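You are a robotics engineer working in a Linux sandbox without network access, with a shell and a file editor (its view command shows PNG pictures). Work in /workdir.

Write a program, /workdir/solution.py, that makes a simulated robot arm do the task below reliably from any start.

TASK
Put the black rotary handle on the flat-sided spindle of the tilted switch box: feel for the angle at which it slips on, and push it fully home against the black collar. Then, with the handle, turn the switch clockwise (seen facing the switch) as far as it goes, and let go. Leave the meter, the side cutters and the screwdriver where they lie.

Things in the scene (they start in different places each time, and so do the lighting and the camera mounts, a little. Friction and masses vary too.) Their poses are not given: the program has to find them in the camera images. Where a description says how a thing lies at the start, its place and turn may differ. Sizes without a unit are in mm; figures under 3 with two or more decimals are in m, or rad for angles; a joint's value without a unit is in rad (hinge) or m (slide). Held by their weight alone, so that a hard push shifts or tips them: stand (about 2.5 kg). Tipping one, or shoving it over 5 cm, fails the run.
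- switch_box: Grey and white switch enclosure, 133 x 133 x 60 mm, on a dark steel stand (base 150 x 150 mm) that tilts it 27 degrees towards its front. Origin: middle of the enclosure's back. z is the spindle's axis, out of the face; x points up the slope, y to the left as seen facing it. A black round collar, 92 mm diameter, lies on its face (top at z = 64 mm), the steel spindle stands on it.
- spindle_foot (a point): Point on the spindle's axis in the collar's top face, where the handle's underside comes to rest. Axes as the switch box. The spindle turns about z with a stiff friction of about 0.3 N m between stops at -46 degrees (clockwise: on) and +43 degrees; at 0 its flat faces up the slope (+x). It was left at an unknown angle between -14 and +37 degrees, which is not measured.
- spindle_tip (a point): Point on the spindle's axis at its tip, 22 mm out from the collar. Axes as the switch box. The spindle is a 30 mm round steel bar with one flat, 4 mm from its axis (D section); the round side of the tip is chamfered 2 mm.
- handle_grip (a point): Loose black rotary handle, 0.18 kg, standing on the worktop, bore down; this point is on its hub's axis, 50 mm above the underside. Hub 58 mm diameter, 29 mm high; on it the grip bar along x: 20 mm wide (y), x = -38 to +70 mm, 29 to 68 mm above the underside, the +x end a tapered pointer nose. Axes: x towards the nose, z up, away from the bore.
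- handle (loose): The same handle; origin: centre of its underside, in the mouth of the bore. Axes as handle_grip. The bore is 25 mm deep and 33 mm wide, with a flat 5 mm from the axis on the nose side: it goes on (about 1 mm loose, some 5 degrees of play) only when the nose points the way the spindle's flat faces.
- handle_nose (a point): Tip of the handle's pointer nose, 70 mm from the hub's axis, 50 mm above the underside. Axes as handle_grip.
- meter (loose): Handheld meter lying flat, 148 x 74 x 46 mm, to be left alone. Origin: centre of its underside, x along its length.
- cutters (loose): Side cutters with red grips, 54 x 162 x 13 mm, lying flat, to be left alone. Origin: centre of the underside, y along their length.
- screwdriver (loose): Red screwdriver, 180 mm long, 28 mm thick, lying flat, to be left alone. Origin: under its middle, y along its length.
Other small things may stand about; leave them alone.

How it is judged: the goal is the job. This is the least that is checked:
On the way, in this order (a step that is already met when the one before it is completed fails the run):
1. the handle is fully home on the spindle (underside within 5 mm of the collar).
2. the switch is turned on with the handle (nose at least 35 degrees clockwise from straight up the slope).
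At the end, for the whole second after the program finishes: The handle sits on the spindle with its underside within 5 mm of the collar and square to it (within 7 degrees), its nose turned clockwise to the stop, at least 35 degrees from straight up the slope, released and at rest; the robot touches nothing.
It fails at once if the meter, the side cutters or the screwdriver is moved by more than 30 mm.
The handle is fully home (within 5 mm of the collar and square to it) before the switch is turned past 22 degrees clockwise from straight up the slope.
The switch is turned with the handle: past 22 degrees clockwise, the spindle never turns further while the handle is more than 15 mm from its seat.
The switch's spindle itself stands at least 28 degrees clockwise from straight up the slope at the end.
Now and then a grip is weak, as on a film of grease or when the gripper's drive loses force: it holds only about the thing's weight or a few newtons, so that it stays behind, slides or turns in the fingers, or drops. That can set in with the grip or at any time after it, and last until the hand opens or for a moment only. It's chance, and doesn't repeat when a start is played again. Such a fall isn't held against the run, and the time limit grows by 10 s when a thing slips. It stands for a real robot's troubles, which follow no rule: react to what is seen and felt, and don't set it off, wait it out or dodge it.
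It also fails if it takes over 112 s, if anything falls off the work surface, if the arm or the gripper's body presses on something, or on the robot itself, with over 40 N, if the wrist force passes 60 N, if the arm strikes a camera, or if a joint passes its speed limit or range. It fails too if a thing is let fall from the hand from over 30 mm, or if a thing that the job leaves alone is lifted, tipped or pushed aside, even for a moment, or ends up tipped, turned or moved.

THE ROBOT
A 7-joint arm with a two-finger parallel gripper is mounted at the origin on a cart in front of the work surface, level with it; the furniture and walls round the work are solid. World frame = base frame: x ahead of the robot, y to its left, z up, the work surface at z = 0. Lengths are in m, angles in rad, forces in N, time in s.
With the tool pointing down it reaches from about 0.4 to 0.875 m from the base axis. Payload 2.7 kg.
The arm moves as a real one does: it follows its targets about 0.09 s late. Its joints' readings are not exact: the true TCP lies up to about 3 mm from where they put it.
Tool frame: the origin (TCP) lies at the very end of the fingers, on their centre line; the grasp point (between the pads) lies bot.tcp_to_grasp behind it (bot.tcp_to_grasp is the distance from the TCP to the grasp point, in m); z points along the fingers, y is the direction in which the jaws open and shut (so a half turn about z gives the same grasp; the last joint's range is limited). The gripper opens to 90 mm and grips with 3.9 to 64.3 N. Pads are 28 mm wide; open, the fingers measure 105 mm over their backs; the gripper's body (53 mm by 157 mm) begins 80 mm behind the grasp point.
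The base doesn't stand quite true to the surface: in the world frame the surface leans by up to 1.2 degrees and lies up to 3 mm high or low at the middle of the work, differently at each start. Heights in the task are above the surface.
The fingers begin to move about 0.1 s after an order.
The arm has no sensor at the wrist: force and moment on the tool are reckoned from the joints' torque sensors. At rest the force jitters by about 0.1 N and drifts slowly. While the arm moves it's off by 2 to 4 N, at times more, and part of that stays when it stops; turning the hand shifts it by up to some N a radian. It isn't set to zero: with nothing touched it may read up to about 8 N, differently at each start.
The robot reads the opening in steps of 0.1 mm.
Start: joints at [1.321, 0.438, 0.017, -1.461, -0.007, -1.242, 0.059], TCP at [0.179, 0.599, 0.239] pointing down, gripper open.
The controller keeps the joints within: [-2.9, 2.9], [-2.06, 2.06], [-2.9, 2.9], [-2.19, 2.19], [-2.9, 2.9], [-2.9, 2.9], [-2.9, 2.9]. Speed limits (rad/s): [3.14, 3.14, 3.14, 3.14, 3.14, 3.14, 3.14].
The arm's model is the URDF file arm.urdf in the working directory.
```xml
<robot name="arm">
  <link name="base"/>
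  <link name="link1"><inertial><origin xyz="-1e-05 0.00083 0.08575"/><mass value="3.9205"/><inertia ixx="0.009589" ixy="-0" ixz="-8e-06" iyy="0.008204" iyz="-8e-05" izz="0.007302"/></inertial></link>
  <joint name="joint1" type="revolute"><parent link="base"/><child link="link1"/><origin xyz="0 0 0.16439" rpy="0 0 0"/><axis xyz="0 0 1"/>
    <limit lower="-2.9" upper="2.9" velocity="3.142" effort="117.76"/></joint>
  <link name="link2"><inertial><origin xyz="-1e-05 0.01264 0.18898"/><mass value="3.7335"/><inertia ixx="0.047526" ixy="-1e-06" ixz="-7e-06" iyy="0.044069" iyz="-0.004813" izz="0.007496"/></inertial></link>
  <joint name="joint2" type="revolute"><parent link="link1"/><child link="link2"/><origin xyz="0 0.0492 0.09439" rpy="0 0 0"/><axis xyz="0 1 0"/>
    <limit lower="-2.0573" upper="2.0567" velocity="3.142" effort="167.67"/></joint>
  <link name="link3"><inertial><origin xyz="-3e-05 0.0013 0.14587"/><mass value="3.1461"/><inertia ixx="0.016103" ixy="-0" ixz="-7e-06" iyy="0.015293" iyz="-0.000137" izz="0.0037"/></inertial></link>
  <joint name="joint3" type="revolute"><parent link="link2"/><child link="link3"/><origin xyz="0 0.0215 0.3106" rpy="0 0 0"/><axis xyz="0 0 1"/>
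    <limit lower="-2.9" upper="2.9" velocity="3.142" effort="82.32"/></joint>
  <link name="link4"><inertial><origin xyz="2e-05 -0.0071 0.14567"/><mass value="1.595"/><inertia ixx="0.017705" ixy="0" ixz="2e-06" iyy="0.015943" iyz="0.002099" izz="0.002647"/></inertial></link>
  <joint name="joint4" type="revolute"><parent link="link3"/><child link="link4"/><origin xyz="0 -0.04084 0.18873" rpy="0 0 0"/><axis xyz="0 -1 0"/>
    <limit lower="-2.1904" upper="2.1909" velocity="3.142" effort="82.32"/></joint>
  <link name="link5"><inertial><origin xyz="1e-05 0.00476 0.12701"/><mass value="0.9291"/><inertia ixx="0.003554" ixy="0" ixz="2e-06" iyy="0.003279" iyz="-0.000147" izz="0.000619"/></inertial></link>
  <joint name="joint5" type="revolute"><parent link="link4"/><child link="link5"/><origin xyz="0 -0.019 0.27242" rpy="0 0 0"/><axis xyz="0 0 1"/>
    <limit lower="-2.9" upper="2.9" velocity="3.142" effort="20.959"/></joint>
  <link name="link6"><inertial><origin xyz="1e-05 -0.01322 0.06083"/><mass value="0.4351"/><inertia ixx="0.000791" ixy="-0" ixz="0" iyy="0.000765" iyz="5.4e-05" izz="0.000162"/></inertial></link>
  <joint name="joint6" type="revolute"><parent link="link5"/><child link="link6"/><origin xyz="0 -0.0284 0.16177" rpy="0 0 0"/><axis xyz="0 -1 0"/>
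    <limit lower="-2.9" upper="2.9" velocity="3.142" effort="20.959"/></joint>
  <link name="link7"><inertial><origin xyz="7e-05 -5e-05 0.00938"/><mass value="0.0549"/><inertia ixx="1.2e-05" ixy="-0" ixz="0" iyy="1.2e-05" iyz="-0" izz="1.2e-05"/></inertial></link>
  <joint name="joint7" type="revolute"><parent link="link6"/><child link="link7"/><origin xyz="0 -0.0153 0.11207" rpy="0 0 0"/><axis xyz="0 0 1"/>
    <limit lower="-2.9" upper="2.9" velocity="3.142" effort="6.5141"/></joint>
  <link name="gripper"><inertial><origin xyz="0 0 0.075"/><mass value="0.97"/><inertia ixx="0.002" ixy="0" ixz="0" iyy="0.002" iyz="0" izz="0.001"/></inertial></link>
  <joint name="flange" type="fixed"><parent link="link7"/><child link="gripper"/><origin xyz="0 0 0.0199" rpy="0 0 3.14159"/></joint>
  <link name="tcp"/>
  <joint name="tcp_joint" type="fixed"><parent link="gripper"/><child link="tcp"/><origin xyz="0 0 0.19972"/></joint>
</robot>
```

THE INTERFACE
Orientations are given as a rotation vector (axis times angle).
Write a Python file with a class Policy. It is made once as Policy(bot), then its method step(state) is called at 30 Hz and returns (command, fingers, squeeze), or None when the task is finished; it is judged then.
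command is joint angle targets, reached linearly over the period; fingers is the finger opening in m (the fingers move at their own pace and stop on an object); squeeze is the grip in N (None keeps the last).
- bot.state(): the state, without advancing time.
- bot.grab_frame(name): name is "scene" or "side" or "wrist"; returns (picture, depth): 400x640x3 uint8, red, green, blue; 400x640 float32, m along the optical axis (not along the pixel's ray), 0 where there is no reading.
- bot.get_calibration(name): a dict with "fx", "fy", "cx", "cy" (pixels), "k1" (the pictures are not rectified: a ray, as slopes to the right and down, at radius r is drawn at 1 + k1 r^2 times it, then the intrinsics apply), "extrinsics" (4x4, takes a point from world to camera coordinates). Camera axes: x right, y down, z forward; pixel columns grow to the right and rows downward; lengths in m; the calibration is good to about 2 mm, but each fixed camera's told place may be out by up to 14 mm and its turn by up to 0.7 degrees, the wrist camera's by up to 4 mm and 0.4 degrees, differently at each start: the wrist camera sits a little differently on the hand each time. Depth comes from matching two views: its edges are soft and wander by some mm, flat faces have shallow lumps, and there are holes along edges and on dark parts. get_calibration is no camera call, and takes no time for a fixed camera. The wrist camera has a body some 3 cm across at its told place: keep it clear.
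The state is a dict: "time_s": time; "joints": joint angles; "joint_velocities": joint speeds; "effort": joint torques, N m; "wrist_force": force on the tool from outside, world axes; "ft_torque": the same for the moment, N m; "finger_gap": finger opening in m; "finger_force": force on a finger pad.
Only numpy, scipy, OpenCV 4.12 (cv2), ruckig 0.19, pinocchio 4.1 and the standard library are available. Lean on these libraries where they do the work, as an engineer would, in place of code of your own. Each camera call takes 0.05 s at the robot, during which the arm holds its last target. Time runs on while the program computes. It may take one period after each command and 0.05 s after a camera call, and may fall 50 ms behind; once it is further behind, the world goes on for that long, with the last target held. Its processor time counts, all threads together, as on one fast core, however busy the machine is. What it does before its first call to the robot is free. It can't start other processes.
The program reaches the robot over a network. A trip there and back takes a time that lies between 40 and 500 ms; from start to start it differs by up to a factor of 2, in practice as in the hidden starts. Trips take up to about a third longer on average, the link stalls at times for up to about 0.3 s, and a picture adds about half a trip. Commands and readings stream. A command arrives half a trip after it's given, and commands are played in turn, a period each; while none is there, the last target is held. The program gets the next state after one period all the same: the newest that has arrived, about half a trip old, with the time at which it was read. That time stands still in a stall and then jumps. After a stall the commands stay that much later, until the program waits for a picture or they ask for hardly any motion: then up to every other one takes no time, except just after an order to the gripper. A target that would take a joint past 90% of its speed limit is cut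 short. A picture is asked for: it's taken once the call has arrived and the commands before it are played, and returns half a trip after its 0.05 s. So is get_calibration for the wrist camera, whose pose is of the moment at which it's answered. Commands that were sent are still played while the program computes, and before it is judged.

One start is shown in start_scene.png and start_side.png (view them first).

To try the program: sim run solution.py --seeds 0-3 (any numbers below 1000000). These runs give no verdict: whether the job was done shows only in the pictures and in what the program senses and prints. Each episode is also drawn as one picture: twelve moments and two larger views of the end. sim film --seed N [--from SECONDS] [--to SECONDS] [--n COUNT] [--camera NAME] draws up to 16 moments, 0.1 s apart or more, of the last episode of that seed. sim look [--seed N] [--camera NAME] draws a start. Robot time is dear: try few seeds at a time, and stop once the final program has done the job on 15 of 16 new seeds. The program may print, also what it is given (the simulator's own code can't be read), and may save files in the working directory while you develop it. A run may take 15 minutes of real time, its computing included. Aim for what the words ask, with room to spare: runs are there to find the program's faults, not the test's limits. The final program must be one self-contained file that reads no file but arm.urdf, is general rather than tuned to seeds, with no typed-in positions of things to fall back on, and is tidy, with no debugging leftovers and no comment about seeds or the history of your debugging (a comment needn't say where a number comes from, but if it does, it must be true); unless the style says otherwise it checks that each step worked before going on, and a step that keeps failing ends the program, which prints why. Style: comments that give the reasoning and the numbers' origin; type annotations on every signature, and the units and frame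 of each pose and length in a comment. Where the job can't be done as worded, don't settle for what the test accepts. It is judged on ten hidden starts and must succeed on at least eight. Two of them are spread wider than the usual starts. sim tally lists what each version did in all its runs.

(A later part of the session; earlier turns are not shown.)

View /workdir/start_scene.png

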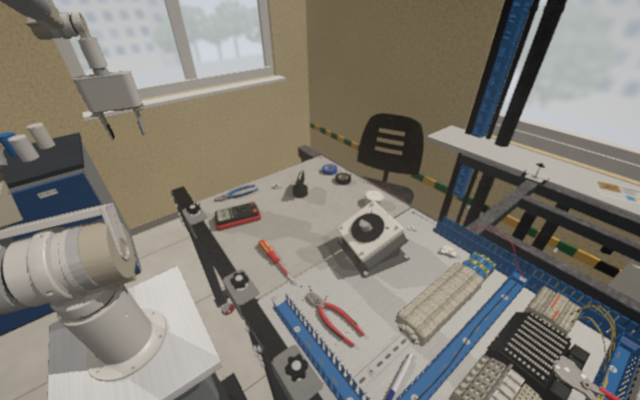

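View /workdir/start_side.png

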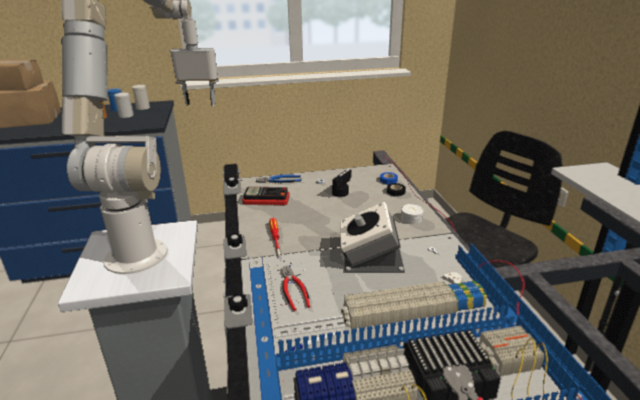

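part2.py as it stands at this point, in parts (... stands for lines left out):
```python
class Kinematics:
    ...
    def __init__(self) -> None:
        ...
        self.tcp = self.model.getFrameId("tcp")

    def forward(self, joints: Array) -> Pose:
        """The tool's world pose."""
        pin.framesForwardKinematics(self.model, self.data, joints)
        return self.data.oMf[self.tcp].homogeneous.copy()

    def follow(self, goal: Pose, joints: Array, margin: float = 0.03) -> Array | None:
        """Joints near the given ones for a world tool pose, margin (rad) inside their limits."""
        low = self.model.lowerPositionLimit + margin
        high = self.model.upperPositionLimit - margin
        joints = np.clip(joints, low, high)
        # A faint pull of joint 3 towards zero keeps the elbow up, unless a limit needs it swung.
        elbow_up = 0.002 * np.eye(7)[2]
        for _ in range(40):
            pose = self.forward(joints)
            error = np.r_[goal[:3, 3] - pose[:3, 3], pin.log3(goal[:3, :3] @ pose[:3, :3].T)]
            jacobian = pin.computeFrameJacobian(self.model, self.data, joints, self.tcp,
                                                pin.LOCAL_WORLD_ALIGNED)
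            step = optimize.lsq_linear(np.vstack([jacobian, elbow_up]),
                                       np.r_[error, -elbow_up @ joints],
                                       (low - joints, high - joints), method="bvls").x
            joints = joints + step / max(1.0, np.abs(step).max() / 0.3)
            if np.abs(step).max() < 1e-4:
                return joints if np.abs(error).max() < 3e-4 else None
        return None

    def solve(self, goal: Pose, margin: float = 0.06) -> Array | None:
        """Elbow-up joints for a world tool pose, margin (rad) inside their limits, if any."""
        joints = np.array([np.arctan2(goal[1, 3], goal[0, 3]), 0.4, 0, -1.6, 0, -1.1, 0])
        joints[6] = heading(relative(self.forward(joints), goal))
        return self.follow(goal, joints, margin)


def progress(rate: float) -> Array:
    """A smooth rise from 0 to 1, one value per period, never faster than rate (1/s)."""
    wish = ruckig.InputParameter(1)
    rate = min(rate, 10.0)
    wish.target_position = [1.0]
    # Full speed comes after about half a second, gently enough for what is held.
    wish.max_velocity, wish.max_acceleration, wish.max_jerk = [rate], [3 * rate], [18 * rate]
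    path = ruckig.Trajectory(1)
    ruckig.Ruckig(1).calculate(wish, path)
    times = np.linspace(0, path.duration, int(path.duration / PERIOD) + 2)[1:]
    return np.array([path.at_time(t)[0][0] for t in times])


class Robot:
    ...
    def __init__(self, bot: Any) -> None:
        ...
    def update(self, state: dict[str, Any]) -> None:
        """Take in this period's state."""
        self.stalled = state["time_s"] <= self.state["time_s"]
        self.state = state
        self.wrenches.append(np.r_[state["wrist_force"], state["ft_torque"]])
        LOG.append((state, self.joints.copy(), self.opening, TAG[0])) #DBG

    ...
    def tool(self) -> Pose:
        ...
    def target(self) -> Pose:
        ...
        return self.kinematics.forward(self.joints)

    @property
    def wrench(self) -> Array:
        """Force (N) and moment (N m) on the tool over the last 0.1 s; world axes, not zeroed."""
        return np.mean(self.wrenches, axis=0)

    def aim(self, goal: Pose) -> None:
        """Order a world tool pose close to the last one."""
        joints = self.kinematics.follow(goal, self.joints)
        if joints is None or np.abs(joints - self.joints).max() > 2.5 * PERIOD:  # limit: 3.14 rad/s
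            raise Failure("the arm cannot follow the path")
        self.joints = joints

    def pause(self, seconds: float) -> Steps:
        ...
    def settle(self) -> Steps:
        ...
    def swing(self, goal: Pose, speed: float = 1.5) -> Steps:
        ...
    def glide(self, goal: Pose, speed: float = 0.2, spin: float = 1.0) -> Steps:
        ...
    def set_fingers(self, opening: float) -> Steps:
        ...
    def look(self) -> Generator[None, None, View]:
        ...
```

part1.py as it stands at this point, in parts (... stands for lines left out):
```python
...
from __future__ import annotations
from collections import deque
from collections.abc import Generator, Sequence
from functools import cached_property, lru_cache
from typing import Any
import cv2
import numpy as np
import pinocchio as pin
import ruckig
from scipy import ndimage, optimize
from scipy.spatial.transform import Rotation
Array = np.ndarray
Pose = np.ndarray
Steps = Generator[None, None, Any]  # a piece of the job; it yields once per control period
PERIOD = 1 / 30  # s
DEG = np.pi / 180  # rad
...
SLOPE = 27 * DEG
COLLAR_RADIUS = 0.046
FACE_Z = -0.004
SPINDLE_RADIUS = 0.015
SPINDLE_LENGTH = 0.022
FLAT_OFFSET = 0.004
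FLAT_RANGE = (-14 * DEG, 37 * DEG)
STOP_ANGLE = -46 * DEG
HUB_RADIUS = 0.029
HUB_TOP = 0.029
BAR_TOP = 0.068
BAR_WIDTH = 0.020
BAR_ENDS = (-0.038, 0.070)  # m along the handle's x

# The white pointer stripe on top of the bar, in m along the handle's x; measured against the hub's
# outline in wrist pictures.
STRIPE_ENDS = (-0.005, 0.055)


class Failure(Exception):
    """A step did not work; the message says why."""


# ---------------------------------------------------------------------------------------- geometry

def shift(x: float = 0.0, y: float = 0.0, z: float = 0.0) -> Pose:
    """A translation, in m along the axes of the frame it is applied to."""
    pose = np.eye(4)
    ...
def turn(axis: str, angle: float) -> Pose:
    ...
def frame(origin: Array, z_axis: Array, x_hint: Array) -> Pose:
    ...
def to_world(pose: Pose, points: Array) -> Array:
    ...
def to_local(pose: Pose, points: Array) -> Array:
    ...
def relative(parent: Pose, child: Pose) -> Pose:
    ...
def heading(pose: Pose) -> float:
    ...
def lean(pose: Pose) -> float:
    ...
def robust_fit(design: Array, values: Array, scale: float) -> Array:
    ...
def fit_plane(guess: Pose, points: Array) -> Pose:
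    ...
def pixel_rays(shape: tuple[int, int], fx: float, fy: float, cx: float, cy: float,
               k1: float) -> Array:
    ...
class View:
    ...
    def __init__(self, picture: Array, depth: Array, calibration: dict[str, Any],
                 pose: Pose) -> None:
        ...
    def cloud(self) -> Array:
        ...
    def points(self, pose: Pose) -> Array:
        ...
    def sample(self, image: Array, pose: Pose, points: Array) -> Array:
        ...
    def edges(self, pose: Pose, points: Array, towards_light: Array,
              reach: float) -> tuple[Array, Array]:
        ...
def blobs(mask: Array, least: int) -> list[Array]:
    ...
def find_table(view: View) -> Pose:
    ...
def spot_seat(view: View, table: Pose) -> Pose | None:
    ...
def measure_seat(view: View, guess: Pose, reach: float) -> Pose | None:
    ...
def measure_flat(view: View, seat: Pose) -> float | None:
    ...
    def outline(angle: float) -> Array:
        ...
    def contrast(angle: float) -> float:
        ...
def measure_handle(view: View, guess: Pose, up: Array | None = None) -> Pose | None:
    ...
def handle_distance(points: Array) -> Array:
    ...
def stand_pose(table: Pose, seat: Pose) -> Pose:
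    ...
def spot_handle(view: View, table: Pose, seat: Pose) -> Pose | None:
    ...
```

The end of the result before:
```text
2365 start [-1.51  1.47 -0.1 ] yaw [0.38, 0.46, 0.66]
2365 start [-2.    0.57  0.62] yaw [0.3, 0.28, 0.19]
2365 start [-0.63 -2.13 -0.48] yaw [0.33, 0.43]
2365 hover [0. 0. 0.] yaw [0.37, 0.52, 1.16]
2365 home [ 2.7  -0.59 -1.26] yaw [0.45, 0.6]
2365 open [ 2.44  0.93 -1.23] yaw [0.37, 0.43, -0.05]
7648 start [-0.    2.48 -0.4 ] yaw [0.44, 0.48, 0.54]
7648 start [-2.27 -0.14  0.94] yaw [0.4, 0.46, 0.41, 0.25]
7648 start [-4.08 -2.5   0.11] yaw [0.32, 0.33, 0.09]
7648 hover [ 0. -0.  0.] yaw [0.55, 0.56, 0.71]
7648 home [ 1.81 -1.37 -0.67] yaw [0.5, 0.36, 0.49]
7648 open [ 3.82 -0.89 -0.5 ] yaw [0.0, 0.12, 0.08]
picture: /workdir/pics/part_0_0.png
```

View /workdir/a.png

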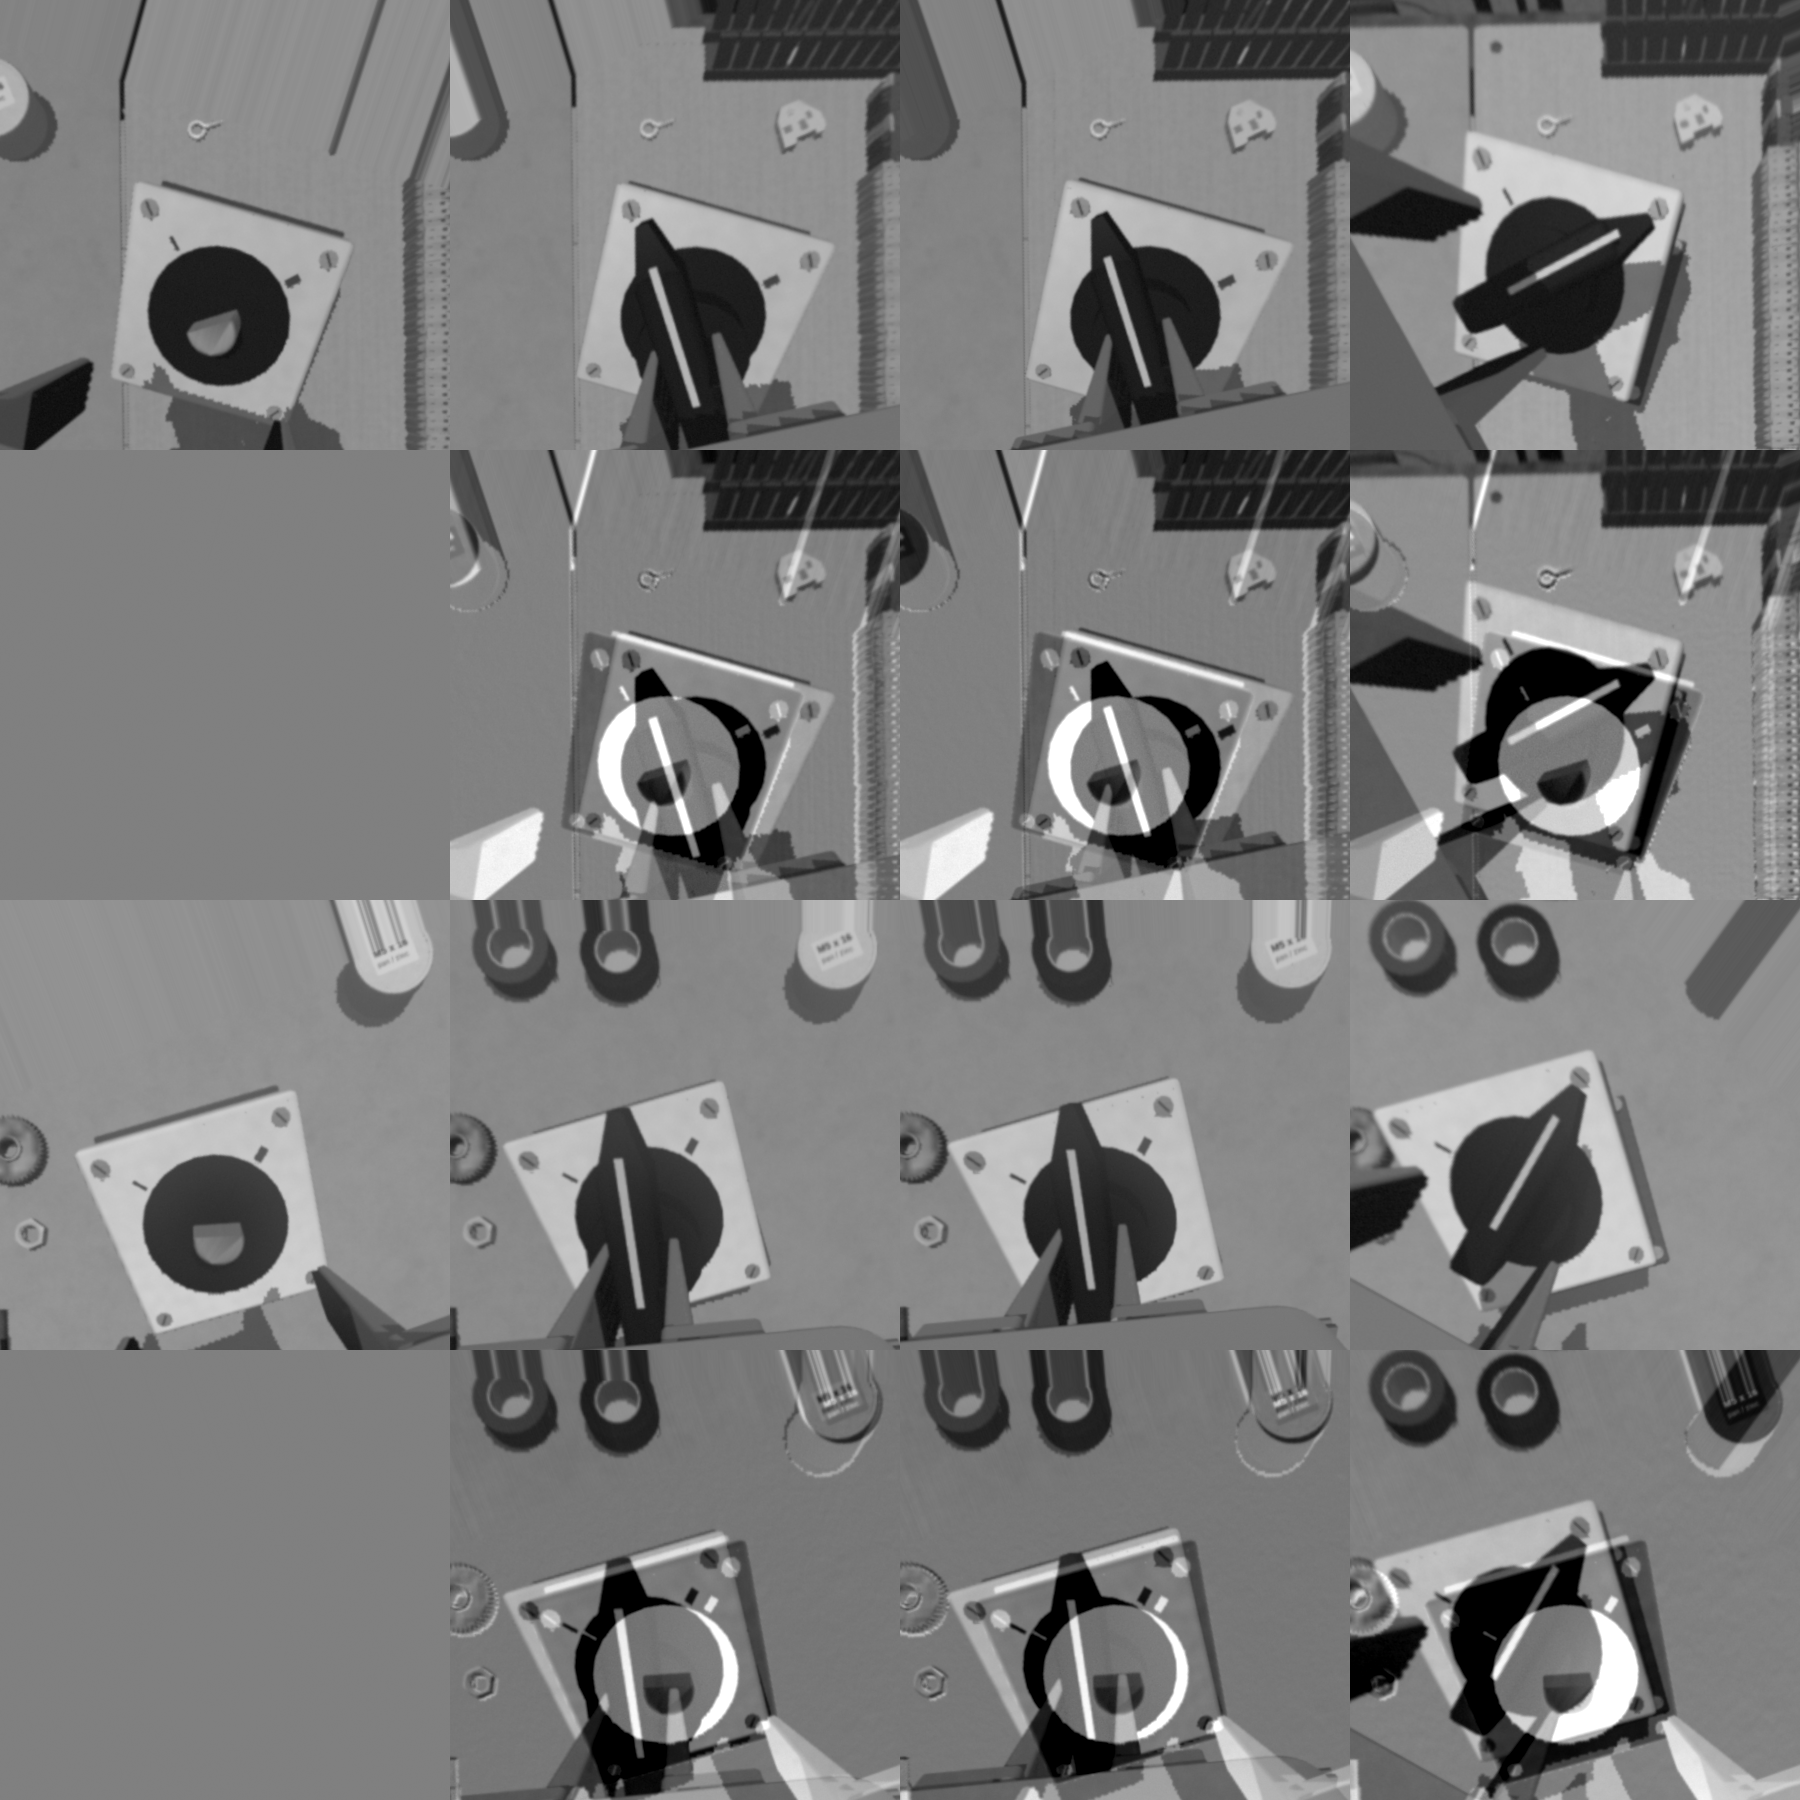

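```bash
cd /workdir; python3 - <<'E'
s=open('part2.py').read()
a=s.index("    def follow(");b=s.index("def progress(")
s=s[:a]+'''    def follow(self, goal: Pose, joints: Array) -> Array | None:
        """Joints near the given ones for a world tool pose, by Newton's method; limits aside."""
        for _ in range(40):
            pose = self.forward(joints)
            error = np.r_[goal[:3, 3] - pose[:3, 3], pin.log3(goal[:3, :3] @ pose[:3, :3].T)]
            if np.abs(error).max() < 1e-6:
                return joints
            jacobian = pin.computeFrameJacobian(self.model, self.data, joints, self.tcp,
                                                pin.LOCAL_WORLD_ALIGNED)
            jacobian[:, 2] = 0  # joint 3 is the spare one: held still, the elbow cannot wander
            step = np.linalg.lstsq(jacobian, error, rcond=1e-4)[0]
            joints = joints + step / max(1.0, np.abs(step).max() / 0.3)
        return None

    def room(self, joints: Array) -> Array:
        """How far (rad) each joint is inside its limits."""
        return np.minimum(joints - self.model.lowerPositionLimit,
                          self.model.upperPositionLimit - joints)

    def solve(self, goal: Pose, margin: float = 0.04) -> Array | None:
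        """Elbow-up joints for a world tool pose, margin (rad) inside their limits, if any."""
        # Joint 7 lacks 28 degrees of a full turn; swinging the elbow aside makes up for that.
        for elbow in (0.0, 0.3, -0.3, 0.6, -0.6, 0.9, -0.9, 1.2, -1.2):
            seed = np.array([np.arctan2(goal[1, 3], goal[0, 3]) - 0.7 * elbow,
                             0.4, elbow, -1.6, 0, -1.1, 0])
            seed[6] = heading(relative(self.forward(seed), goal))
            joints = self.follow(goal, seed)
            if joints is None or self.room(joints)[:6].min() < margin:
                if elbow == 0:
                    return None
                continue
            joints[6] = (joints[6] + np.pi) % (2 * np.pi) - np.pi
            if self.room(joints)[6] > margin + 0.06:  # room to correct the hand's turn later
                return joints
        return None


'''+s[b:]
s=s.replace('''        if joints is None or np.abs(joints - self.joints).max() > 2.5 * PERIOD:  # limit: 3.14 rad/s
''','''        if (joints is None or self.kinematics.room(joints).min() < 0.01
                or np.abs(joints - self.joints).max() > 2.5 * PERIOD):  # the limit is 3.14 rad/s
''')
s=s.replace('''    def aim(self''','''    def can_reach(self, goals: Sequence[Pose]) -> bool:
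        """Whether the arm can take all these world tool poses with room for corrections."""
        return all(self.kinematics.solve(goal, 0.09) is not None for goal in goals)

    def aim(self''')
s=s.replace('''        self.wrenches.append(np.r_[state["wrist_force"], state["ft_torque"]])
''','''        # The moment is reported about the flange, as pushes at a known point showed.
        arm = -FLANGE_TO_TCP * self.tool[:3, 2]
        force = state["wrist_force"]
        self.wrenches.append(np.r_[force, state["ft_torque"] + np.cross(arm, force)])
''').replace("Force (N) and moment (N m) on the tool over the last 0.1 s","Force (N) and moment (N m) at the TCP over the last 0.1 s")
open('part2.py','w').write(s)
s=open('part1.py').read()
s=s.replace('''

class Failure''','''
FLANGE_TO_TCP = 0.19972  # m along the tool's z, from the URDF
SQUEEZE = 50.0  # N; the switch's 0.3 N m across the 28 mm pads pries them apart with about 11 N
PRESS = 6.0  # N; above the 2 to 4 N that motion adds to the reading, far below what slides the stand
HOVER = SPINDLE_LENGTH + 0.007  # m, seat z of the handle's underside just before it goes on
TRAVEL_HEIGHT = 0.2  # m, world z of the TCP; a held handle then clears the box's top at 0.135
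TURN_LIMIT = STOP_ANGLE - 17 * DEG  # under load the handle runs some 10 degrees ahead of the spindle


class Failure''')
open('part1.py','w').write(s)
E
cat > part3.py <<'E'

# ----------------------------------------------------------------------------------------- the job

def grip_pose(tilt: float) -> Pose:
    """The tool's pose in the handle frame, leaning by tilt (rad) towards the nose.

    The pads are on the hub's axis, half way up the bar, which leaves the tips 7 mm above the hub.
    The camera is on the nose's side, where it sees the stripe.
    """
    return shift(z=0.048) @ turn("y", tilt) @ shift(z=-0.0115) @ turn("x", np.pi)


def is_threaded(handle: Pose) -> bool:
    """Whether a handle at this pose in the seat frame is far enough on to stay there unheld."""
    return bool(np.hypot(*handle[:2, 3]) < 0.008 and abs(handle[2, 3]) < SPINDLE_LENGTH - 0.008)


class Policy:
    """Finds the switch and the handle, fits the handle, turns it to the stop and lets go."""

    def __init__(self, bot: Any) -> None:
        cv2.setNumThreads(1)  # every thread's time is charged
        self.robot = Robot(bot)
        self.table = np.eye(4)  # world pose
        self.seat = np.eye(4)  # world pose
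        self.handle = np.eye(4)  # world pose when last seen
        self.parking = np.eye(4)  # world pose in which the handle first stood, a clear place
        self.held = np.eye(4)  # the handle's pose in the tool frame
        self.stripe_error = np.eye(4)  # from the held handle as the depth shows it to the real one
        self.flat = 0.0  # rad about the seat's z: where the spindle's flat is thought to face
        self.steps = self.run()

    def step(self, state: dict[str, Any]) -> tuple[Array, float, float] | None:
        """One period: joint targets (rad), finger opening (m) and squeeze (N); None at the end."""
        self.robot.update(state)
        try:
            next(self.steps)
        except StopIteration:
            dump(self) #DBG
            return None
        except Failure as failure:
            self.report(f"giving up: {failure}")
            dump(self) #DBG
            return None
        return hook(self, (self.robot.joints, self.robot.opening, SQUEEZE)) #DBG
        return self.robot.joints, self.robot.opening, SQUEEZE

    def report(self, message: str) -> None:
        """Print a message with the time."""
        TAG[0] = message.split()[0] #DBG
        print(f"[{self.robot.state['time_s']:5.1f} s] {message}")

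    def run(self) -> Steps:
        """The whole job. After a mishap it goes on from wherever the handle is then found."""
        yield from self.survey()
        yield from self.study_switch()
        for tries_left in reversed(range(5)):
            try:
                yield from self.grasp()
                if not is_threaded(self.on_seat):
                    yield from self.carry()
                    yield from self.thread()
                yield from self.push_home()
                yield from self.turn_on()
                yield from self.let_go()
                yield from self.check_result()
                return
            except Failure as failure:
                if not tries_left:
                    raise
                self.report(f"recovering: {failure}")
            yield from self.recover()

    @property
    def on_seat(self) -> Pose:
        """The handle's pose in the seat frame when last seen."""
        return relative(self.seat, self.handle)

    @property
    def in_fingers(self) -> bool:
        """Whether the fingers are shut on something; empty, they would close all the way."""
        return self.robot.opening == 0 and self.robot.state["finger_gap"] > 0.003

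    def placing(self, angle: float, height: float, x: float = 0.0, y: float = 0.0) -> Pose:
        """The world tool pose that holds the handle square to the seat.

        The handle is then at angle (rad) and height (m) in the seat frame, and off the spindle's
        axis by x and y (m) along its own axes.
        """
        return self.seat @ turn("z", angle) @ shift(x, y, height) @ np.linalg.inv(self.held)

    def holding(self, steps: Steps) -> Steps:
        """Run steps, and break off as soon as the handle is gone from the fingers."""
        for _ in steps:
            yield
            if not self.in_fingers:
                raise Failure("the handle has slipped out of the fingers")

    def look_down(self, x: float, y: float) -> Generator[None, None, View]:
        """A picture of about 1 by 0.5 m of the table, from high over world x and y (m)."""
        if self.robot.target[2, 3] < TRAVEL_HEIGHT - 0.005:
            yield from self.rise()
        spot = np.array([x, y]) * np.clip(np.hypot(x, y), 0.45, 0.7) / np.hypot(x, y)  # in reach
        yield from self.robot.swing(shift(*spot, 0.36) @ turn("x", np.pi))
        return (yield from self.robot.look())

    def rise(self) -> Steps:
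        """Go straight up to the height at which the hand may cross the work."""
        start = self.robot.target
        yield from self.robot.glide(shift(z=max(TRAVEL_HEIGHT - start[2, 3], 0)) @ start)

    def survey(self) -> Steps:
        """Find the table, the switch and the handle roughly, searching the reach ahead."""
        views: list[View] = []
        seat = None
        for x, y in SEARCH_SPOTS:
            views.append((yield from self.look_down(x, y)))
            self.table = find_table(views[0])
            seat = spot_seat(views[-1], self.table) if seat is None else seat
            if seat is None:
                continue
            for view in views:
                handle = spot_handle(view, self.table, seat)
                if handle is not None:
                    self.seat, self.handle, self.parking = seat, handle, handle
                    show('seat', seat); show('handle', handle) #DBG
                    return
        raise Failure(f"the {'switch' if seat is None else 'handle'} is nowhere to be seen")

    def view_seat(self, spin: float) -> Generator[None, None, View]:
        """A close picture of the switch with the empty hand spun by so much (rad) about itself."""
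        # Set back by 35 mm, the fingers hide nothing of the collar. The nearer the switch stands
        # to the base, the more upright the hand has to be for the elbow's sake.
        hand = turn("z", spin) @ shift(-0.035, 0, 0.1) @ turn("x", np.pi)
        goals = [self.seat @ turn("y", tilt * DEG) @ hand for tilt in (10, 16, 22, 28, 35)]
        yield from self.robot.swing(next((g for g in goals if self.robot.can_reach([g])), goals[-1]))
        return (yield from self.robot.look())

    def study_switch(self) -> Steps:
        """Measure the seat, the flat's angle and the camera's true place on the hand.

        An error in the camera's told place turns with the hand while the switch stays put, so
        pictures with the hand spun different ways tell the two apart.
        """
        seats, tools, flats = [], [], []  # world poses
        for spin in (-60 * DEG, 0.0, 60 * DEG):
            view = yield from self.view_seat(spin)
            seat = measure_seat(view, self.seat, 0.014)
            if seat is None:
                continue
            self.seat = seat
            seats.append(seat)
            tools.append(self.robot.tool)
            if (flat := measure_flat(view, seat)) is not None:
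                flats.append(seat @ turn("z", flat))
        if len(seats) < 2:
            raise Failure("the switch's collar cannot be made out from close by")
        design = np.vstack([np.c_[np.eye(3), -tool[:3, :2]] for tool in tools])
        fit = np.linalg.lstsq(design, np.concatenate([s[:3, 3] for s in seats]), rcond=None)[0]
        self.robot.mount = shift(*fit[3:]) @ self.robot.mount
        self.seat = frame(fit[:3], np.mean([s[:3, 2] for s in seats], axis=0), self.table[:3, 2])
        # Sight only says where to start feeling; without it, start in the middle of the range.
        self.flat = float(np.median([heading(relative(self.seat, f)) for f in flats] or FLAT_RANGE))
        print('  cal', fit*1e3, len(seats), np.array([heading(relative(self.seat, f)) for f in flats])/DEG) #DBG
        self.report(f"switch found, its flat near {self.flat / DEG:.0f} degrees")

    def update_seat(self, view: View) -> None:
        """Take the seat's place from a picture that also shows the handle, if the collar shows.

        The errors of the joints and of the camera's mount then drop out between the two.
        """
        seat = measure_seat(view, self.seat, 0.007)
        if seat is None: print('  NO SEAT') #DBG
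        if seat is not None:
            print('  seat moved', relative(self.seat, seat)[:3,3]*1e3) #DBG
            self.seat = frame(seat[:3, 3], self.seat[:3, 2], self.seat[:3, 0])

    def choose_grip(self) -> Pose:
        """The least tilted grip (tool pose in the handle frame) with which the arm can do it all.

        Along the spindle's axis, the wrist may come closer to the base than the elbow can fold.
        """
        stations = [self.seat @ turn("z", angle) @ shift(z=height)
                    for angle in (TURN_LIMIT, self.flat) for height in (0, 0.06)]
        stations += [self.handle, self.handle @ shift(z=0.06)]
        for tilt in np.arange(0, 31, 3) * DEG:
            if self.robot.can_reach([station @ grip_pose(tilt) for station in stations]):
                print('  tilt', tilt/DEG) #DBG
                return grip_pose(tilt)
        raise Failure("no grip lets the arm reach both the handle and the switch")

    def grasp(self) -> Steps:
        """Take the handle by its bar, where it stands on the table or sits on the spindle."""
        robot = self.robot
        grip = self.choose_grip()
        above = self.handle @ shift(z=0.06) @ grip
        if np.linalg.norm(pin.log6(relative(robot.target, above)).vector / [1, 1, 1, 8, 8, 8]) > 0.06:
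            yield from self.rise()
            yield from robot.swing(shift(z=max(TRAVEL_HEIGHT - above[2, 3], 0)) @ above)
        yield from robot.glide(above)
        view = yield from robot.look()
        support = self.seat if is_threaded(self.on_seat) else find_table(view)
        handle = measure_handle(view, self.handle, support[:3, 2])
        if handle is None:
            raise Failure("the handle is not where it was last seen")
        self.handle = handle
        robot.opening = CLEAR_OPENING
        yield from robot.glide(handle @ shift(z=0.04) @ grip)
        yield from robot.glide(handle @ grip, speed=0.08)
        yield from robot.set_fingers(0.0)
        self.held, self.stripe_error = np.linalg.inv(grip), np.eye(4)
        view = yield from robot.look()
        # Still resting on its support, the handle has a known pitch. What the depth makes of that
        # pitch now is the error to take off later readings.
        guess = robot.tool @ self.held
        real, seen = measure_handle(view, guess, guess[:3, 2]), measure_handle(view, guess)
        if real is None or seen is None or abs(robot.state["finger_gap"] - BAR_WIDTH) > 0.002:
            raise Failure("the fingers have not closed squarely on the bar")
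        self.handle, self.held = real, relative(robot.tool, real)
        self.stripe_error = relative(seen, real)
        if robot.state["finger_force"] < SQUEEZE / 2:
            raise Failure("the grip is weak")
        self.report("grasped the handle")

    def look_at_held(self) -> Generator[None, None, float]:
        """Measure the handle in the fingers; returns how far (m) its bore has moved in them."""
        view = yield from self.robot.look()
        seen = measure_handle(view, self.robot.tool @ self.held)
        if seen is None or not self.in_fingers:
            raise Failure("the handle is no longer properly in the fingers")
        self.handle = seen @ self.stripe_error
        if np.linalg.norm(self.on_seat[:3, 3]) < 0.06:
            self.update_seat(view)
        before, self.held = self.held, relative(self.robot.tool, self.handle)
        show('slip', relative(before, self.held)); show('on', self.on_seat) #DBG
        return float(np.linalg.norm(self.held[:3, 3] - before[:3, 3]))

    def carry(self) -> Steps:
        """Lift the handle, check that it came along, and bring it over the spindle."""
        robot = self.robot
        yield from robot.glide(shift(z=0.012) @ robot.target)
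        if (yield from self.look_at_held()) > SLIP:
            raise Failure("the handle slid in the fingers as it was lifted")
        self.report("lifted the handle")
        yield from self.holding(self.rise())
        yield from self.holding(robot.swing(self.placing(self.flat, 0.06), speed=1.2))

    def thread(self) -> Steps:
        """Get the bore on to the spindle: line up by sight, then find the fit by touch."""
        robot = self.robot
        for _ in range(3):
            for _ in range(3):  # a handle that has shifted is lined up and looked at again
                yield from self.holding(robot.glide(self.placing(self.flat, HOVER, LEAD)))
                if (yield from self.look_at_held()) < SLIP:
                    break
            yield from robot.glide(self.placing(self.flat, HOVER - 0.004, LEAD))
            yield from robot.settle()
            TAG[0] = 'thread' #DBG
            free = robot.wrench
            entered = SPINDLE_LENGTH - 0.006  # m; a blocked handle is felt before it is sent there
            height = yield from self.press(free, HOVER - 0.004, entered, 0.004, LEAD)
            if height > entered:
                self.report("touched the spindle's tip, feeling for the fit")
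                height = yield from self.feel_for_fit(free, height, entered)
            if height <= entered:
                yield from self.press(free, height, 0.004, 0.012)
                yield from self.look_at_held()
                if is_threaded(self.on_seat):
                    self.report(f"slipped on at {self.flat / DEG:.0f} degrees")
                    return
            yield from robot.glide(shift(*0.015 * self.seat[:3, 2]) @ robot.target, speed=0.05)
        raise Failure("the handle does not slip on to the spindle")

    def thrust(self, free: Array) -> float:
        """How hard (N) the handle presses along the spindle, given the wrench when it did not."""
        return float((self.robot.wrench - free)[:3] @ self.seat[:3, 2])

    def press(self, free: Array, height: float, lowest: float, speed: float,
              lead: float = 0.0) -> Generator[None, None, float]:
        """Lower the handle from height to lowest (m, seat z) at speed (m/s), unless it is stopped.

        It stays off the axis by lead (m) towards its nose. Returns the height last ordered.
        """
        while height > lowest and self.thrust(free) < PRESS:
            if not self.robot.stalled:  # never press on without fresh readings
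                height -= speed * PERIOD
            self.robot.aim(self.placing(self.flat, height, lead))
            yield
        return height

    def feel_for_fit(self, free: Array, height: float,
                     entered: float) -> Generator[None, None, float]:
        """Rock the handle on the spindle's tip under a light press until it sinks to entered.

        The rocking widens to the flat's whole range, while a small circling takes up any error in
        the centring. Heights are in m along the seat's z; returns the one last ordered.
        """
        turns = [self.flat, self.flat + 10 * DEG, self.flat - 10 * DEG,
                 FLAT_RANGE[1] + 3 * DEG, FLAT_RANGE[0] - 3 * DEG, self.flat]
        turns = np.clip(turns, FLAT_RANGE[0] - 3 * DEG, FLAT_RANGE[1] + 3 * DEG)
        times = np.r_[0, np.cumsum(np.abs(np.diff(turns)))] / (10 * DEG)  # s, at 10 degrees/s
        clock = 0.0
        while clock < times[-1] and self.in_fingers:
            if not self.robot.stalled:
                thrust = self.thrust(free)
                # The contact gives some 10 N/mm and is felt 0.35 s late; this gain stays stable.
                height += np.clip(0.0003 * (thrust - PRESS), -0.003, 0.005) * PERIOD
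                if thrust > PRESS / 2:  # once the handle gives way, stop rocking and follow it
                    clock += PERIOD
            self.flat = float(np.interp(clock, times, turns))
            radius, phase = min(0.001 * clock, 0.002), 2 * np.pi * clock / 1.3  # m, rad
            self.robot.aim(self.placing(self.flat, height, LEAD + radius * np.cos(phase),
                                        radius * np.sin(phase)))
            yield
            if height <= entered:
                break
        return height

    def push_home(self) -> Steps:
        """Press the handle down until the collar is felt, and see that no gap is left."""
        robot = self.robot
        for _ in range(3):
            self.flat = heading(self.on_seat)
            # Going on to 12 mm below the collar lets the finger tips push on the hub, should the
            # bar slide between the pads.
            yield from self.press(robot.wrench, self.on_seat[2, 3], -0.012, 0.003)
            touch = relative(self.seat, robot.tool @ self.held)[2, 3]  # m, seat z
            yield from robot.glide(self.placing(self.flat, touch))  # ease off, or the stand creeps
            slip = yield from self.look_at_held()
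            if self.on_seat[2, 3] < HOME_GAP and lean(self.on_seat) < HOME_LEAN:
                if slip > SLIP:
                    raise Failure("the handle slid in the fingers as it was pushed home")
                self.report("pushed home")
                return
        raise Failure("the handle does not go fully home")

    def turn_on(self) -> Steps:
        """Turn the handle clockwise, briskly at first, then slowly until the stop is felt."""
        robot = self.robot
        start = heading(self.on_seat)
        height = self.on_seat[2, 3] + 0.0003  # m, seat z; just off the collar, so as not to rub
        angle = min(start, STOP_ANGLE)
        for share in progress(30 * DEG / max(start - angle, 1e-3)):
            robot.aim(self.placing(start + share * (angle - start), height))
            yield
            self.check_turning_grip()
        # The moment's reading drifts as the hand turns, so only a rise within a second counts.
        moments: deque[float] = deque(maxlen=30)  # N m about the seat's z
        while angle > TURN_LIMIT:
            if not robot.stalled:
                angle -= 5 * DEG * PERIOD
                moments.append(float(robot.wrench[3:] @ self.seat[:3, 2]))
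                if moments[-1] - min(moments) > STOP_MOMENT and angle < STOP_ANGLE - 9 * DEG:
                    self.report(f"felt the stop with the hand sent to {angle / DEG:.0f} degrees")
                    break
            robot.aim(self.placing(angle, height))
            yield
            self.check_turning_grip()
        else: print('  NOSTOP') #DBG
        yield from robot.glide(self.placing(angle + 3 * DEG, height))  # unload before letting go

    def check_turning_grip(self) -> None:
        """Fail if the switch's resistance twists the bar in the jaws, which forces them apart."""
        if abs(self.robot.state["finger_gap"] - BAR_WIDTH) > 0.002:
            raise Failure("the handle twists in the fingers")

    def let_go(self) -> Steps:
        """Open the fingers and draw them back until they are well clear of the bar."""
        robot = self.robot
        yield from robot.set_fingers(max(CLEAR_OPENING, min(robot.state["finger_gap"] + 0.02, 0.09)))
        away = self.seat if np.linalg.norm(relative(self.seat, robot.tool)[:3, 3]) < 0.1 else self.table
        yield from robot.glide(shift(*0.06 * away[:3, 2]) @ robot.target)

    def look_at_fitted(self) -> Generator[None, None, bool]:
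        """With the open hand drawn back from the switch: whether the handle is on the spindle."""
        view = yield from self.robot.look()
        self.update_seat(view)
        nose = heading(relative(self.seat, self.robot.tool))
        handle = measure_handle(view, self.seat @ turn("z", nose))
        if handle is None:
            return False
        self.handle = handle
        show('final', self.on_seat) #DBG
        return is_threaded(self.on_seat)

    def check_result(self) -> Steps:
        """See that the released handle is home and points at the stop."""
        if not (yield from self.look_at_fitted()):
            raise Failure("the handle has not stayed on the spindle")
        gap, tilt, nose = self.on_seat[2, 3], lean(self.on_seat), heading(self.on_seat)
        summary = (f"the handle is {gap * 1000:.1f} mm from the collar, {tilt / DEG:.1f} degrees "
                   f"off square, its nose at {nose / DEG:.0f} degrees")
        if gap > HOME_GAP or tilt > HOME_LEAN or nose > STOP_ANGLE:
            raise Failure(summary)
        self.report(f"done: {summary}")

    def put_down(self) -> Steps:
        """Stand the held handle back where it first stood."""
        robot = self.robot
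        standing = self.parking @ np.linalg.inv(self.held)
        if np.linalg.norm(standing[:2, 3] - robot.target[:2, 3]) > 0.05:
            yield from self.holding(self.rise())
            yield from self.holding(robot.swing(shift(z=TRAVEL_HEIGHT - standing[2, 3]) @ standing))
        yield from self.holding(robot.glide(shift(z=0.008) @ standing))
        yield from robot.glide(shift(z=0.002) @ standing, speed=0.02)

    def recover(self) -> Steps:
        """Free the hand without dropping the handle, and find out where the handle is."""
        if self.in_fingers and not is_threaded(self.on_seat):
            try:
                yield from self.put_down()
            except Failure as failure:
                self.report(f"could not put the handle down: {failure}")
        yield from self.let_go()
        at_switch = np.hypot(*relative(self.seat, self.robot.tool)[:2, 3]) < 0.05
        if at_switch and (yield from self.look_at_fitted()):
            return
        for x, y in [self.robot.target[:2, 3], *SEARCH_SPOTS]:
            handle = spot_handle((yield from self.look_down(x, y)), self.table, self.seat)
            if handle is not None:
                self.handle = handle
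                return
        raise Failure("the handle is neither on the spindle nor standing on the table")
E
python3 - <<'E'
s=open('/workdir/part1.py').read()
s=s.replace('''

class Failure''','''STOP_MOMENT = 0.15  # N m on top of the switch's friction; the reading jitters by about 0.03
CLEAR_OPENING = 0.05  # m; 15 mm either side of the bar
SLIP = 0.002  # m; a shift of the bore in the fingers beyond what two pictures differ by
HOME_GAP = 0.0025  # m, seat z; what the camera cannot tell from no gap
HOME_LEAN = 4 * DEG
# Only the spindle's round side is chamfered, so the bore catches from 1 mm behind the axis to
# 3.5 mm ahead of it. The handle is offered near the middle of that, in m towards its nose.
LEAD = 0.001
# World x and y (m) of views that together cover the arm's reach ahead, the middle first.
SEARCH_SPOTS = ((0.6, 0.03), (0.6, 0.28), (0.6, -0.22), (0.7, 0.03), (0.45, 0.03))


class Failure''',1)
open('/workdir/part1.py','w').write(s)
E
sed -i "/print('  collar'/d;/print('  flat offset/d;/print('  cand'/d;/print('  stripe len/d" part1.py
echo 'def hook(p,c): return c' >> dbg.py
cat > mk.sh <<'E'
cat part1.py part2.py part3.py dbg.py > dev.py
cat part1.py part2.py part3.py | grep -v '#DBG' > solution.py
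E
sh mk.sh; sim run dev.py --seeds 2-7
```

```text
seed 2: ran (48.1 s, 0.13 s of it while the program computed)
  peaks (forces smoothed over 0.04 s; joint_speed as a share of its limit): {'wrist_N': 29.45, 'joint_speed': 0.47}
  printed:
      seat (array([ 560.92, -166.2 ,  102.49]), array([  0.59, -26.83, -18.27]))
      handle (array([538.44, 105.93,   0.02]), array([  -0.49,    0.24, -154.51]))
      cal [ 555.32 -165.69   97.32    2.49   -0.86] 3 [19.52 19.59 19.35]
    [ 10.6 s] switch found, its flat near 20 degrees
      tilt 6.0
    [ 20.0 s] grasped the handle
      slip (array([ 0.12, -0.03,  0.04]), array([ 0.  , -0.07, -0.07]))
      on (array([-108.48,  262.36,  -45.  ]), array([ -17.88,  -20.61, -137.56]))
    [ 21.8 s] lifted the handle
      seat moved [0.   0.34 0.06]
      slip (array([-0.25, -0.02,  0.11]), array([0.  , 0.12, 0.26]))
      on (array([ 0.4 , -0.21, 28.76]), array([ 0.01,  0.17, 19.77]))
      seat moved [ 0.14 -0.62 -0.02]
      slip (array([-0.01,  0.06,  0.03]), array([ 0.  ,  0.02, -0.08]))
      on (array([-0.18,  0.44,  3.9 ]), array([-0.01,  0.03, 19.42]))
    [ 33.4 s] slipped on at 20 degrees
      seat moved [ 0.48  0.63 -0.34]
      slip (array([-0.01, -0.1 ,  0.02]), array([ 0.  , -0.02,  0.08]))
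      on (array([-0.61, -1.  ,  0.29]), array([-0.02, -0.03, 19.53]))
    [ 37.0 s] pushed home
      NOSTOP
      seat moved [ 2.94  0.85 -1.32]
      final (array([-0.05, -0.88,  0.34]), array([ -0.01,  -0.26, -58.09]))
    [ 46.6 s] done: the handle is 0.3 mm from the collar, 0.3 degrees off square, its nose at -58 degrees
    log 1827
seed 3: ran (41.43 s, 0.15 s of it while the program computed)
  peaks (forces smoothed over 0.04 s; joint_speed as a share of its limit): {'wrist_N': 27.33, 'joint_speed': 0.48}
  printed:
      seat (array([541.67, 161.44, 102.6 ]), array([  0.38, -27.82,   2.82]))
      handle (array([ 598.75, -203.37,   -5.19]), array([-0.6 , -0.65, 67.89]))
      cal [537.57 162.69  99.98   0.81   0.23] 3 [-7.73 -8.37 -7.83]
    [  9.9 s] switch found, its flat near -8 degrees
      tilt 18.0
    [ 17.0 s] grasped the handle
      slip (array([-0.31, -0.11,  0.11]), array([-0.  ,  0.28,  0.19]))
      on (array([  -3.73, -364.85,  -97.82]), array([25.15, 11.74, 67.27]))
    [ 18.5 s] lifted the handle
      seat moved [-0.03  0.14  0.27]
      slip (array([ 0.24, -0.07, -0.17]), array([-0.  , -0.42,  0.08]))
      on (array([ 0.52, -1.45, 28.18]), array([-0.09, -0.36, -7.8 ]))
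      seat moved [ 0.15 -0.01  0.15]
      slip (array([-0.48, -0.01,  0.13]), array([-0.  ,  0.41,  0.02]))
      on (array([-0.58,  0.29,  3.83]), array([ 0.01,  0.41, -7.8 ]))
    [ 28.6 s] slipped on at -8 degrees
      seat moved [ 0.01 -0.02 -0.02]
      slip (array([-0.08, -0.05,  0.15]), array([-0.  ,  0.17,  0.03]))
      on (array([ 0.13, -0.36,  1.11]), array([-0.01,  0.15, -7.82]))
    [ 31.6 s] pushed home
      NOSTOP
      seat moved [ 1.15  1.68 -1.15]
      final (array([-0.48, -1.13,  0.65]), array([ -0.04,  -0.64, -56.26]))
    [ 39.9 s] done: the handle is 0.6 mm from the collar, 0.6 degrees off square, its nose at -56 degrees
    log 7332
seed 4: ran (60.01 s, 0.18 s of it while the program computed)
  peaks (forces smoothed over 0.04 s; joint_speed as a share of its limit): {'wrist_N': 11.51, 'joint_speed': 0.47}
  printed:
      seat (array([ 633.57, -143.25,  102.2 ]), array([ -0.58, -26.05, -14.74]))
      handle (array([640.55, 151.92,  -4.81]), array([  0.92,  -0.57, 135.14]))
      cal [ 625.95 -142.66   99.43   -0.78    0.28] 3 [14.39 13.85 14.33]
    [ 10.3 s] switch found, its flat near 14 degrees
      tilt 0.0
    [ 17.9 s] recovering: the grip is weak
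      tilt 0.0
    [ 33.6 s] grasped the handle
      slip (array([ 0.03,  0.01, -0.05]), array([-0.  , -0.06, -0.03]))
      on (array([-88.82, 288.98, -54.66]), array([ 14.69, -22.65, 146.15]))
    [ 35.3 s] lifted the handle
      seat moved [0.9  0.03 0.48]
      slip (array([-0.14, -0.05,  0.06]), array([0.  , 0.07, 0.1 ]))
      on (array([-1.12,  0.15, 28.06]), array([ 0.02,  0.17, 14.44]))
      seat moved [ 0.13  0.01 -0.04]
      slip (array([ 0.17, -0.04, -0.04]), array([-0.  , -0.16,  0.04]))
      on (array([0.33, 0.19, 3.87]), array([ 0.01, -0.17, 14.38]))
    [ 46.0 s] slipped on at 14 degrees
      seat moved [ 0.35 -0.07 -0.13]
      slip (array([0.27, 0.03, 0.  ]), array([-0.  , -0.25, -0.07]))
      on (array([-0.51, -0.45,  0.6 ]), array([-0.03, -0.15, 14.27]))
    [ 49.2 s] pushed home
      NOSTOP
      seat moved [ 0.33  1.49 -0.25]
      final (array([-0.66, -0.91,  0.67]), array([ -0.04,  -0.56, -56.05]))
    [ 58.5 s] done: the handle is 0.7 mm from the collar, 0.6 degrees off square, its nose at -56 degrees
    log 8340
seed 5: ran (42.63 s, 0.14 s of it while the program computed)
  peaks (forces smoothed over 0.04 s; joint_speed as a share of its limit): {'wrist_N': 28.69, 'joint_speed': 0.48}
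  printed:
      seat (array([545.02, 154.4 , 105.99]), array([  0.92, -26.69,  -6.41]))
      handle (array([ 574.85, -183.86,   -4.31]), array([ 0.56, -0.67, 64.29]))
      cal [535.9  160.73 102.18  -3.22  -1.97] 3 [39.13 37.27 37.52]
    [  9.8 s] switch found, its flat near 38 degrees
      tilt 21.0
    [ 16.8 s] grasped the handle
      slip (array([ 0.21, -0.02, -0.24]), array([ 0.  , -0.2 ,  0.18]))
      on (array([  27.73, -333.56, -117.  ]), array([25.93,  8.44, 72.56]))
    [ 18.3 s] lifted the handle
      seat moved [-0.69 -0.25  0.17]
      slip (array([0.11, 0.02, 0.01]), array([ 0.  , -0.13, -0.18]))
      on (array([ 1.56,  0.34, 28.62]), array([-0.03, -0.08, 37.3 ]))
      seat moved [-0.05  0.12 -0.07]
      slip (array([ 0.03, -0.06,  0.09]), array([0.  , 0.05, 0.14]))
      on (array([-0.08,  0.12,  4.  ]), array([ 0.03,  0.05, 37.69]))
    [ 28.0 s] slipped on at 38 degrees
      seat moved [-0.04 -0.02 -0.08]
      slip (array([ 0.24,  0.12, -0.01]), array([ 0.  , -0.25, -0.27]))
      on (array([-0.01, -0.46, -0.09]), array([-0.04, -0.18, 37.41]))
    [ 31.4 s] pushed home
      NOSTOP
      seat moved [ 2.19 -1.6  -0.43]
      final (array([-0.42, -1.6 , -0.35]), array([ -0.04,  -0.51, -55.43]))
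    [ 41.2 s] done: the handle is -0.4 mm from the collar, 0.5 degrees off square, its nose at -55 degrees
    log 9974
seed 6: ran (40.95 s, 0.16 s of it while the program computed)
  peaks (forces smoothed over 0.04 s; joint_speed as a share of its limit): {'wrist_N': 12.93, 'joint_speed': 0.48}
  printed:
      seat (array([ 591.02, -162.26,  107.29]), array([ -0. , -25.8,  -9. ]))
      handle (array([688.84,  82.58,   0.76]), array([  1.08,  -0.53, 107.05]))
      cal [ 583.42 -164.82  104.31    0.47   -0.81] 3 [-7.87 -7.74 -7.77]
    [  9.6 s] switch found, its flat near -8 degrees
      tilt 0.0
    [ 16.6 s] grasped the handle
      slip (array([ 0.08,  0.07, -0.1 ]), array([ 0.  , -0.09, -0.06]))
      on (array([  42.28,  254.29, -121.35]), array([ 25.13, -10.11, 110.82]))
    [ 18.1 s] lifted the handle
      seat moved [-0.32  1.31  0.11]
      slip (array([-0.2 , -0.04,  0.14]), array([0.  , 0.17, 0.01]))
      on (array([ 0.45, -1.26, 28.54]), array([ 0.01,  0.25, -7.75]))
      seat moved [ 0.01 -1.16  0.07]
      slip (array([ 0.05, -0.04, -0.04]), array([-0.  , -0.06,  0.06]))
      on (array([-0.49,  1.29,  3.6 ]), array([ 0.01, -0.01, -7.71]))
    [ 28.1 s] slipped on at -8 degrees
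      seat moved [ 0.63 -0.18 -0.26]
      slip (array([-0.1 , -0.05,  0.13]), array([0.  , 0.03, 0.1 ]))
      on (array([-0.19,  0.19,  0.56]), array([ 0.02, -0.02, -7.59]))
    [ 31.2 s] pushed home
    [ 36.4 s] felt the stop with the hand sent to -63 degrees
      seat moved [-0.35  1.09  0.27]
      final (array([-0.26, -0.93,  0.54]), array([ -0.01,  -0.16, -58.25]))
    [ 39.5 s] done: the handle is 0.5 mm from the collar, 0.2 degrees off square, its nose at -58 degrees
    log 7537
seed 7: ran (45.26 s, 0.15 s of it while the program computed)
  peaks (forces smoothed over 0.04 s; joint_speed as a share of its limit): {'wrist_N': 18.4, 'joint_speed': 0.48}
  printed:
      seat (array([562.03, 221.17, 109.14]), array([  0.84, -26.9 ,  -9.38]))
      handle (array([ 647.98, -125.53,   -1.  ]), array([ -0.75,   0.  , 178.91]))
      cal [559.47 224.93 106.42   0.98   0.96] 3 [10.31 10.28 10.08]
    [ 10.5 s] switch found, its flat near 10 degrees
      tilt 0.0
    [ 19.3 s] grasped the handle
      slip (array([-0.07, -0.  ,  0.06]), array([-0.  ,  0.16, -0.01]))
      on (array([  86.68, -329.07, -147.29]), array([  -4.85,  -26.18, -169.8 ]))
    [ 20.9 s] lifted the handle
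      seat moved [-0.17 -0.08  0.13]
      slip (array([-0.04,  0.06,  0.05]), array([-0.  , -0.03, -0.07]))
      on (array([ 0.87,  0.22, 28.6 ]), array([-0.02,  0.  , 10.24]))
      seat moved [0.05 0.22 0.05]
      slip (array([-0.1 ,  0.05,  0.04]), array([-0.  ,  0.09, -0.11]))
      on (array([-0.28, -0.29,  3.79]), array([-0.01,  0.11, 10.17]))
    [ 31.2 s] slipped on at 10 degrees
      seat moved [ 0.44  0.08 -0.23]
      slip (array([ 0.1 ,  0.04, -0.03]), array([-0.  , -0.02, -0.04]))
      on (array([0.3 , 0.26, 0.45]), array([-0.03, -0.12, 10.23]))
    [ 34.5 s] pushed home
      NOSTOP
      seat moved [-0.01  0.38  0.02]
      final (array([-0.35, -0.8 ,  0.44]), array([ -0.01,  -0.11, -56.32]))
    [ 43.7 s] done: the handle is 0.4 mm from the collar, 0.1 degrees off square, its nose at -56 degrees
    log 8189
seed 2 drawn, picture: /workdir/pics/film_22_2.png
seed 3 drawn, picture: /workdir/pics/film_22_3.png
seed 4 drawn, picture: /workdir/pics/film_22_4.png
seed 5 drawn, picture: /workdir/pics/film_22_5.png
seed 6 drawn, picture: /workdir/pics/film_22_6.png
seed 7 drawn, picture: /workdir/pics/film_22_7.png
6 run
```

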